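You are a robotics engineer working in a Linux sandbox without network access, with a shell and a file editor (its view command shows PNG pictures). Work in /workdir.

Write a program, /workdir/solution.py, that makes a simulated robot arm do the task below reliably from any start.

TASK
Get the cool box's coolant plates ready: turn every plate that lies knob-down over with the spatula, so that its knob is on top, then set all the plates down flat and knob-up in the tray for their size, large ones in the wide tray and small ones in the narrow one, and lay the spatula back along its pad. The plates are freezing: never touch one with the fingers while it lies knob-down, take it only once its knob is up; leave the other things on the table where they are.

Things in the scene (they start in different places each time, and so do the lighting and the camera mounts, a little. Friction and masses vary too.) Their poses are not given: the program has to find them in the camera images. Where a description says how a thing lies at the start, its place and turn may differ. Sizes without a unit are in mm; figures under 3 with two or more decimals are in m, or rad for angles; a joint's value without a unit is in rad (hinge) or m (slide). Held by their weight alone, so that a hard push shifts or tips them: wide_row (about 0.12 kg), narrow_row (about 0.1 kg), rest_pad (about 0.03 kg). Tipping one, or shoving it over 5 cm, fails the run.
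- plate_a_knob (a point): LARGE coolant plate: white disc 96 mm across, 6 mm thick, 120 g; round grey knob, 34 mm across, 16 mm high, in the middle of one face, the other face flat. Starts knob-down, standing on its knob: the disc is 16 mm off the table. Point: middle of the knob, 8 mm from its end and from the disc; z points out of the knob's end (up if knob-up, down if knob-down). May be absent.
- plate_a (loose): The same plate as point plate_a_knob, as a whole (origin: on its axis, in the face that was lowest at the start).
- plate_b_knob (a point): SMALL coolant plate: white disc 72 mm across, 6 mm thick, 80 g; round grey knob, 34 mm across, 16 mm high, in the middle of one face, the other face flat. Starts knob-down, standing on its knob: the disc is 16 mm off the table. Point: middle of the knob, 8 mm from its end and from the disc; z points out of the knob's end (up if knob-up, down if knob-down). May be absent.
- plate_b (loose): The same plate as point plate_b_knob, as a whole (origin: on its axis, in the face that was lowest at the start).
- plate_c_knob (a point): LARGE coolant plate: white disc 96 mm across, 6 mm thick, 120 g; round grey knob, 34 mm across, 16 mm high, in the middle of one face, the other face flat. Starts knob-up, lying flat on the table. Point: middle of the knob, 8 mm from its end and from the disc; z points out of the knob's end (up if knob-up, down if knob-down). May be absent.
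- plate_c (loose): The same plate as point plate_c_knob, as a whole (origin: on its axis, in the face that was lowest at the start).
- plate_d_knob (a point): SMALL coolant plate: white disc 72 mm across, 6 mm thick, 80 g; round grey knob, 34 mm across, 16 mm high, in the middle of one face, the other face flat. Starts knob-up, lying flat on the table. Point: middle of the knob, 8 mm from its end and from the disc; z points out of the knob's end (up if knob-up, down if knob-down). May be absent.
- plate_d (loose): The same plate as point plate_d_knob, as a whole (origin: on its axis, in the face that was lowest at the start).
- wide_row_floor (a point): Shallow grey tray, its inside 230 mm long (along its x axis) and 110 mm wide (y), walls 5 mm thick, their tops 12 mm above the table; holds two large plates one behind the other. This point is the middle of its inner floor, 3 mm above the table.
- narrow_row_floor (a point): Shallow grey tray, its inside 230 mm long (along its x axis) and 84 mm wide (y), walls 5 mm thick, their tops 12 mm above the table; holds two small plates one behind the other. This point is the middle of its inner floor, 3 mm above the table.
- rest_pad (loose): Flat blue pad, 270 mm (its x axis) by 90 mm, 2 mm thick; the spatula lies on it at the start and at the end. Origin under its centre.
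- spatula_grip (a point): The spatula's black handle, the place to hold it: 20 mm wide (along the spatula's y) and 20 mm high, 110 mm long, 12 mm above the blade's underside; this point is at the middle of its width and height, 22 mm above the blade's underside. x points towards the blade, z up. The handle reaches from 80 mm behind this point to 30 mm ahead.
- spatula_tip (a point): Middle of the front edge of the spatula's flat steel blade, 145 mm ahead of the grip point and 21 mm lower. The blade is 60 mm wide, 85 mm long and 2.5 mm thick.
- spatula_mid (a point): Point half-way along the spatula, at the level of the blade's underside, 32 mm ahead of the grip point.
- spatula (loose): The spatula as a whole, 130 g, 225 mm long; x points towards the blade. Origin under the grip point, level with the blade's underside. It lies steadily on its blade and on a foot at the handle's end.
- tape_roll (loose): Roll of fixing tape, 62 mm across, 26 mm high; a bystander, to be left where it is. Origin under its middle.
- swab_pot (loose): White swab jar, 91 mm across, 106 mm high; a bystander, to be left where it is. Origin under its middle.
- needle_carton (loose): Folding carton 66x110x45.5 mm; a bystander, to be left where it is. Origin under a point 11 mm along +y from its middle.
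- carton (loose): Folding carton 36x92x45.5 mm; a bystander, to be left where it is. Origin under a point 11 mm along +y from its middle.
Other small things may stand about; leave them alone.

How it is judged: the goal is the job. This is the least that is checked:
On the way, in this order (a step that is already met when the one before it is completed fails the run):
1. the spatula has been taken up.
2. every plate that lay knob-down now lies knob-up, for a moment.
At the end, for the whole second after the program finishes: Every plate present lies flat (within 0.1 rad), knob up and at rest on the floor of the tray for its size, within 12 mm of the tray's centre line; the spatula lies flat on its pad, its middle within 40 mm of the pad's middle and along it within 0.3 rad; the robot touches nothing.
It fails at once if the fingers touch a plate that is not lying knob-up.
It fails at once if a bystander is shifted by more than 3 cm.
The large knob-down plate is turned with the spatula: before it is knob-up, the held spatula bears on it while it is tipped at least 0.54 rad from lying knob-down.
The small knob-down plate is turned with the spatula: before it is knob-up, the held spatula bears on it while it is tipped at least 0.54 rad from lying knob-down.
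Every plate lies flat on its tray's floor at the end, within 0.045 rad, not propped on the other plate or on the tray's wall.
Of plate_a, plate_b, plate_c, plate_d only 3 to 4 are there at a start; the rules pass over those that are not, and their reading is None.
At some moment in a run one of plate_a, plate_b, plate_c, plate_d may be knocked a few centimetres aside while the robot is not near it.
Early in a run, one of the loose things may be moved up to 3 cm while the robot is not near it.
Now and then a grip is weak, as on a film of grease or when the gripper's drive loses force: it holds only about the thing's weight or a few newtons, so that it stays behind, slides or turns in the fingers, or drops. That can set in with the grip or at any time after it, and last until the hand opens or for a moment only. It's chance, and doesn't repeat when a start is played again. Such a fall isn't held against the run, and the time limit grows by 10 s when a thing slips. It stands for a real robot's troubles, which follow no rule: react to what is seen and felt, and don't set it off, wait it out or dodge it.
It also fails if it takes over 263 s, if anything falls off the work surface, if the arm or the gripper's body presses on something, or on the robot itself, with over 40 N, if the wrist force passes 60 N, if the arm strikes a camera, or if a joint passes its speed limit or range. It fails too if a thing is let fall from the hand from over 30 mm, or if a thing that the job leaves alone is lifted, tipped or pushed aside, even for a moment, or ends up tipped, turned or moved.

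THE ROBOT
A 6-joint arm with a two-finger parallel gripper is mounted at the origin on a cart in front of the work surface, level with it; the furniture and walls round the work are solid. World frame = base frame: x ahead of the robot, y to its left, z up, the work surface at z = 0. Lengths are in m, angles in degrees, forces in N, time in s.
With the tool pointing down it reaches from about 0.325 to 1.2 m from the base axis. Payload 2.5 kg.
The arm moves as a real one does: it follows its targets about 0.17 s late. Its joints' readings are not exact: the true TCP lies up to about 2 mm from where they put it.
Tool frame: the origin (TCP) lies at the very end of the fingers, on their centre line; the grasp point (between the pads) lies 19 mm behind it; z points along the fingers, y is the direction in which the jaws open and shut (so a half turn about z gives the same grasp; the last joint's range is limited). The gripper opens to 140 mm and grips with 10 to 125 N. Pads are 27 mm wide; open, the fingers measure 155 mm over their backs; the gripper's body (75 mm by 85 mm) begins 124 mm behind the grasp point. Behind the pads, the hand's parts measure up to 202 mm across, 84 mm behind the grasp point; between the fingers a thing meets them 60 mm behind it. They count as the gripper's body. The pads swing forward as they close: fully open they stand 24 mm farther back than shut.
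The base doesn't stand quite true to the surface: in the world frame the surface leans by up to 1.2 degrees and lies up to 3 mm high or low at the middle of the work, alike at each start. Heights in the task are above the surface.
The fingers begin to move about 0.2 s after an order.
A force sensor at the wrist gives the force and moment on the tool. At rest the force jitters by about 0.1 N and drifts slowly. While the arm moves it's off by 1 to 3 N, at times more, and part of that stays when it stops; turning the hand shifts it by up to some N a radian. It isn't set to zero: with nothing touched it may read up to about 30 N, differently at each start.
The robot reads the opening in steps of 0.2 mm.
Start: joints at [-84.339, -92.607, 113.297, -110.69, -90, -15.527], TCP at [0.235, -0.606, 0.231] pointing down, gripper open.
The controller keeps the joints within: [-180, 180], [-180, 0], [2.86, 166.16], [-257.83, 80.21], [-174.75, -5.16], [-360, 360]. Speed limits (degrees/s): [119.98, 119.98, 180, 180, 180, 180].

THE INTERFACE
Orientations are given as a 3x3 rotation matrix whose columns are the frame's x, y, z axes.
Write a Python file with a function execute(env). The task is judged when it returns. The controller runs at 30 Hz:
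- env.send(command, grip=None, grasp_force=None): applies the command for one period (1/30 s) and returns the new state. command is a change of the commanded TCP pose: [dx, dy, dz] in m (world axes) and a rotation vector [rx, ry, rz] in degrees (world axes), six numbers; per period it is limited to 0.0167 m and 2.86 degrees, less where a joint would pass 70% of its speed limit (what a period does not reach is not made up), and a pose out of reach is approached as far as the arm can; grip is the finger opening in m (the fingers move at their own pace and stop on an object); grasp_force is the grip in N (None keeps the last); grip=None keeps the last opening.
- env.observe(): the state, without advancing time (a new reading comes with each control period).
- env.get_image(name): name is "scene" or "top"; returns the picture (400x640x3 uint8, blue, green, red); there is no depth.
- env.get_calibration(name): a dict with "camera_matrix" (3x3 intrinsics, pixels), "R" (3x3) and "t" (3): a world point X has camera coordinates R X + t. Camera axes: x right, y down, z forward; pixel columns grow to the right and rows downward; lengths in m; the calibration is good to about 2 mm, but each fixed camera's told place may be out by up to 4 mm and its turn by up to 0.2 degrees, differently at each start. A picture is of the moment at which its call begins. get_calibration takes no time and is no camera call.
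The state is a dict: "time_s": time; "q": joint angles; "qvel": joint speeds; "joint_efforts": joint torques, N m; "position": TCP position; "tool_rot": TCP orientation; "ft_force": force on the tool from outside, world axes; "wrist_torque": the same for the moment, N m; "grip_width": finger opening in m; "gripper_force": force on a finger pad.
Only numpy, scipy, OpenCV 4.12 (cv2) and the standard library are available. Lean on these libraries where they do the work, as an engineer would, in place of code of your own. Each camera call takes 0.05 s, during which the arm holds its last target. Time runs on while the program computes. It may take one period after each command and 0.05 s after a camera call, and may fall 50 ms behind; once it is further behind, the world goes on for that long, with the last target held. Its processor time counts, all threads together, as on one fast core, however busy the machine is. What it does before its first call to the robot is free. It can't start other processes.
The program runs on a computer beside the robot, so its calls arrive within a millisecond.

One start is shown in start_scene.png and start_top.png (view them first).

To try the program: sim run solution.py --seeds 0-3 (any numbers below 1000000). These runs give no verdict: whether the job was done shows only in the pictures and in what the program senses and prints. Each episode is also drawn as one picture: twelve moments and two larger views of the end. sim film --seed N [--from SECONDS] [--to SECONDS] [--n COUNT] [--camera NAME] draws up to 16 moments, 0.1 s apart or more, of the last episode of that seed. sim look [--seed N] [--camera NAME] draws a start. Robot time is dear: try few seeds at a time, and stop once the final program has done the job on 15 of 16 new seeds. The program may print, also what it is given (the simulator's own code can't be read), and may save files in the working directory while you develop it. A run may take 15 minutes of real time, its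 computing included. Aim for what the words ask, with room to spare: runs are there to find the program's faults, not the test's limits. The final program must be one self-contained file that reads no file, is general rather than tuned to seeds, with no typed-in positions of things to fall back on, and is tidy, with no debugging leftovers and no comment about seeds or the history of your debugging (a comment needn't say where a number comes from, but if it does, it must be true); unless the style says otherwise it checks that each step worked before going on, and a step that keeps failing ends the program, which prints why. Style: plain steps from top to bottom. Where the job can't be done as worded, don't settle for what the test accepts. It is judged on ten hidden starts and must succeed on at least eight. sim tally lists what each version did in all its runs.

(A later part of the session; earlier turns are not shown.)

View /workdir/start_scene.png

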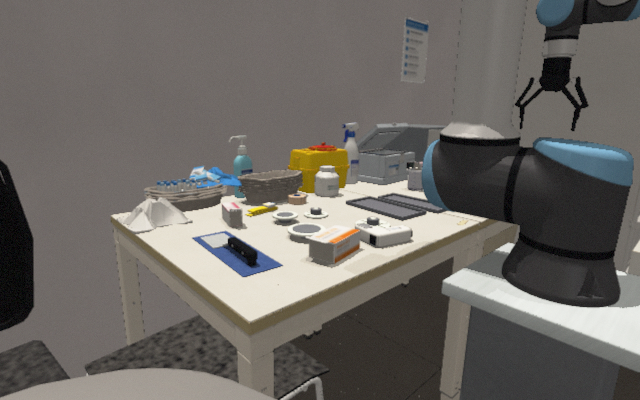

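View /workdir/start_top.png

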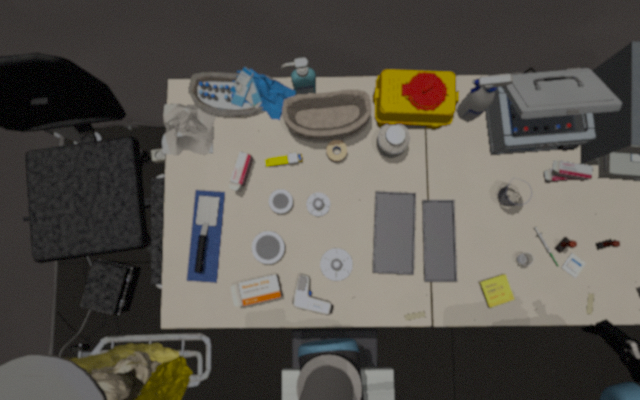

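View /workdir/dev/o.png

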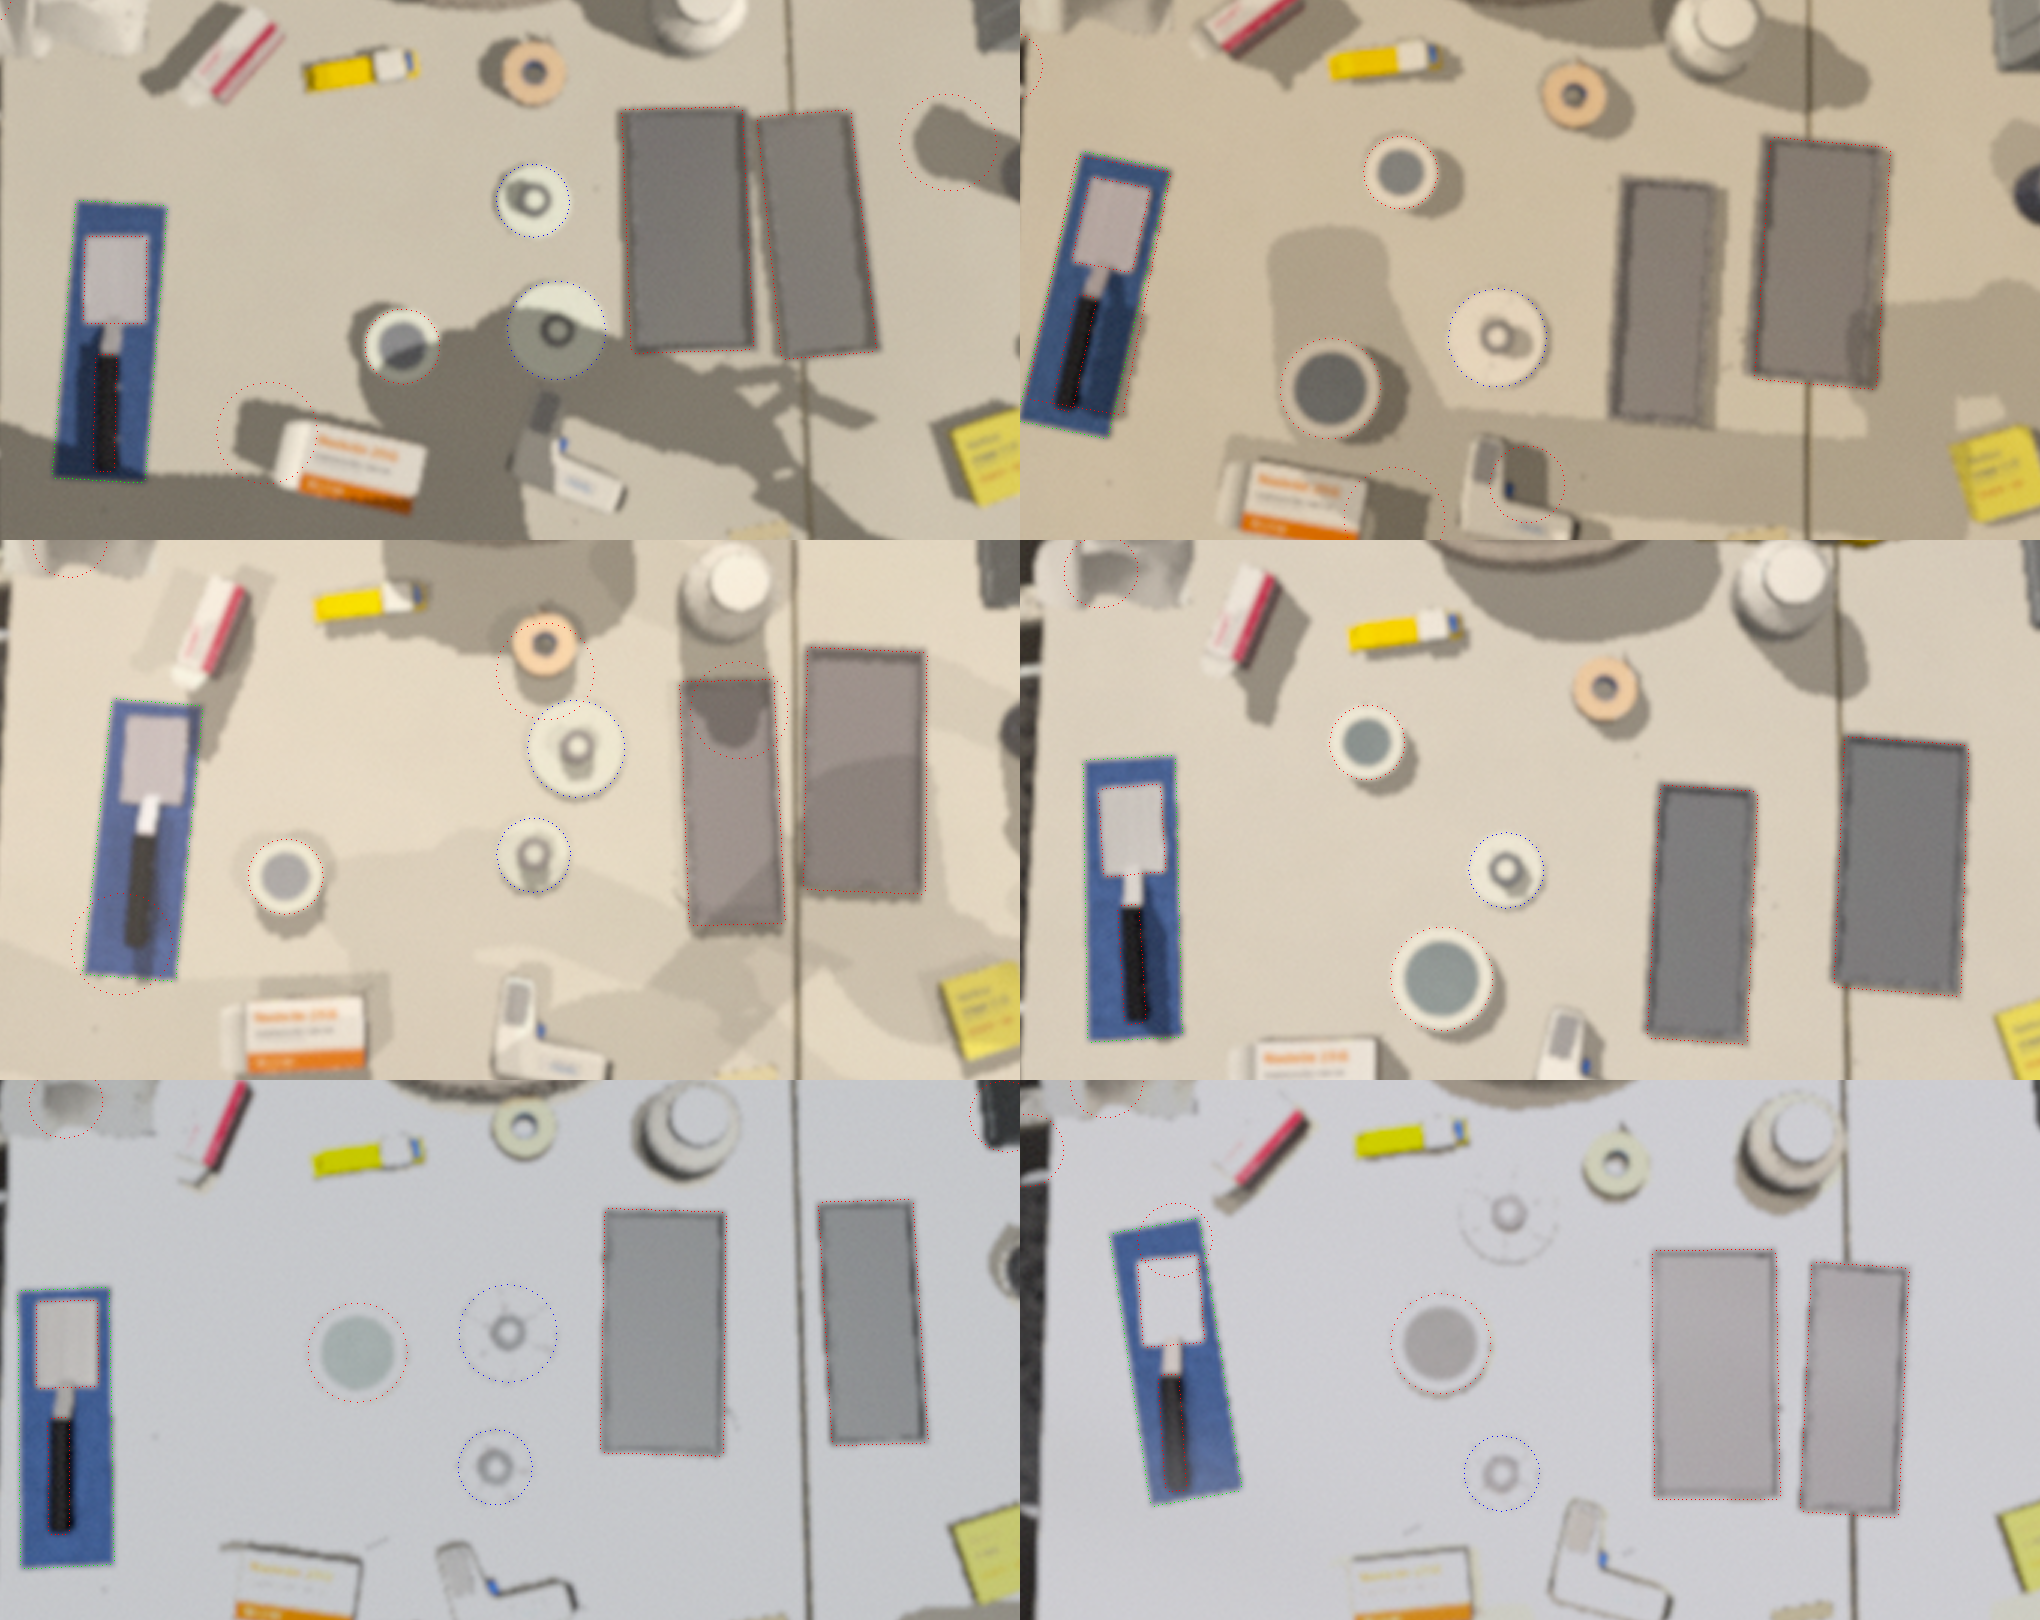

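```bash
cd /workdir; cat > dev/t2.py <<'E'
exec(open('dev/t.py').read().split("if __name__")[0])
T=[];S=[]
for s in (0,20,23,25,11,32,24,15,35,30,17,26):
    v=View(Env(pickle.load(open(f'dev/start{s}.pkl','rb'))),3)
    for k in TRAY:
        p=find_tray(v,k); ys=np.arange(-.085,.085,.001); xs=np.linspace(-.09,.09,40)
        g=np.stack(np.meshgrid(xs,ys,indexing='ij'),-1); pr=np.median(v.colours(placed(g,p),TRAY_TOP),0); pr-=pr.max()
        im=np.full((250,510,3),255,'u1')
        for w in(TRAY_WIDTH[k]/2,TRAY_WIDTH[k]/2+.005):
            for sg in(-1,1): x=int((.085+sg*w)*3000); cv2.line(im,(x,0),(x,250),(200,200,200))
        for c in range(3): cv2.polylines(im,[np.c_[np.arange(len(ys))*3,-pr[:,c]*200+5].astype('i4')],0,tuple(255*int(c==j) for j in range(3)))
        cv2.putText(im,f'{s} {k} {p}',(120,20),0,.5,(0,0,0)); T.append(im)
    pad=find_pad(v);g=np.stack(np.meshgrid(np.arange(.15,-.15,-.0007),np.arange(.06,-.06,-.0007),indexing='ij'),-1)
    S.append(np.clip((v.colours(placed(g,pad),.024)-3)*120,0,255).astype('u1'))
    print(s,[np.round(local(x[:2],pad),3) for x in v.search(HANDLE, BLUE, 0.4, np.radians(np.arange(-90, 90, 5)), count=6)],find_spatula(v),pad)
cv2.imwrite('dev/o.png',np.vstack([np.hstack(T[i:i+4]) for i in range(0,24,4)]));cv2.imwrite('dev/z.png',np.hstack(S))
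E
python3 dev/t2.py
```

View /workdir/dev/o.png

View /workdir/dev/z.png

```text
0 [array([-0.21 , -0.221]), array([-0.045,  0.003]), array([ 0.193, -0.29 ]), array([ 0.189, -0.332]), array([ 0.249, -0.241]), array([-0.273,  0.083])] [0.479 0.424 0.208] [0.523 0.428 0.149]
20 [array([-0.127, -0.225]), array([-0.045, -0.008]), array([ 0.273, -0.211]), array([ 0.279, -0.256]), array([-0.265,  0.044]), array([-0.265, -0.004])] [ 0.456  0.394 -0.015] [ 0.499  0.398 -0.079]
23 [array([-0.18 , -0.223]), array([-0.034, -0.004]), array([-0.178, -0.271]), array([ 0.276, -0.217]), array([ 0.287, -0.261]), array([-0.173, -0.313])] [ 0.491  0.432 -0.163] [ 0.524  0.428 -0.178]
25 [array([-0.197, -0.207]), array([ 0.374, -0.501]), array([ 0.374, -0.555]), array([ 0.375, -0.627]), array([ 0.372, -0.576]), array([ 0.376, -0.645])] [ 0.858 -0.157  1.491] [ 0.518  0.367 -0.059]
11 [array([-0.202, -0.198]), array([-0.039, -0.008]), array([-0.199, -0.148]), array([ 0.239, -0.302]), array([ 0.239, -0.26 ]), array([0.1  , 0.149])] [0.455 0.402 0.105] [0.493 0.41  0.065]
32 [array([-0.022, -0.003]), array([-0.186, -0.194]), array([-0.191, -0.245]), array([ 0.247, -0.333]), array([ 0.245, -0.288]), array([ 0.298, -0.176])] [0.474 0.452 0.032] [0.497 0.455 0.042]
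24 [array([-0.285, -0.214]), array([ 0.162, -0.291]), array([-0.047,  0.003]), array([ 0.191, -0.144]), array([ 0.173, -0.247]), array([-0.28 ,  0.148])] [0.493 0.383 0.093] [0.537 0.388 0.178]
15 [array([-0.162, -0.27 ]), array([ 0.333, -0.668]), array([ 0.329, -0.737]), array([ 0.337, -0.596]), array([ 0.236, -0.312]), array([-0.02 , -0.008])] [0.344 0.209 1.882] [0.516 0.436 0.016]
35 [array([-0.246, -0.157]), array([-0.234, -0.107]), array([ 0.21 , -0.734]), array([ 0.189, -0.297]), array([ 0.226, -0.663]), array([ 0.242, -0.593])] [ 0.304  0.185 -1.613] [0.518 0.385 0.18 ]
30 [array([-0.269, -0.097]), array([-0.038, -0.001]), array([-0.284,  0.078]), array([-0.281,  0.096]), array([ 0.151, -0.281]), array([ 0.16, -0.24])] [0.519 0.372 0.179] [0.554 0.377 0.16 ]
17 [array([-0.113, -0.221]), array([-0.119, -0.17 ]), array([ 0.454, -0.448]), array([ 0.463, -0.498]), array([ 0.473, -0.579]), array([ 0.463, -0.519])] [0.339 0.212 1.506] [ 0.486  0.362 -0.167]
26 [array([-0.238, -0.25 ]), array([-0.226, -0.2  ]), array([ 0.222, -0.334]), array([ 0.227, -0.29 ]), array([ 0.264, -0.684]), array([ 0.289, -0.152])] [0.288 0.175 1.532] [0.475 0.416 0.182]
```

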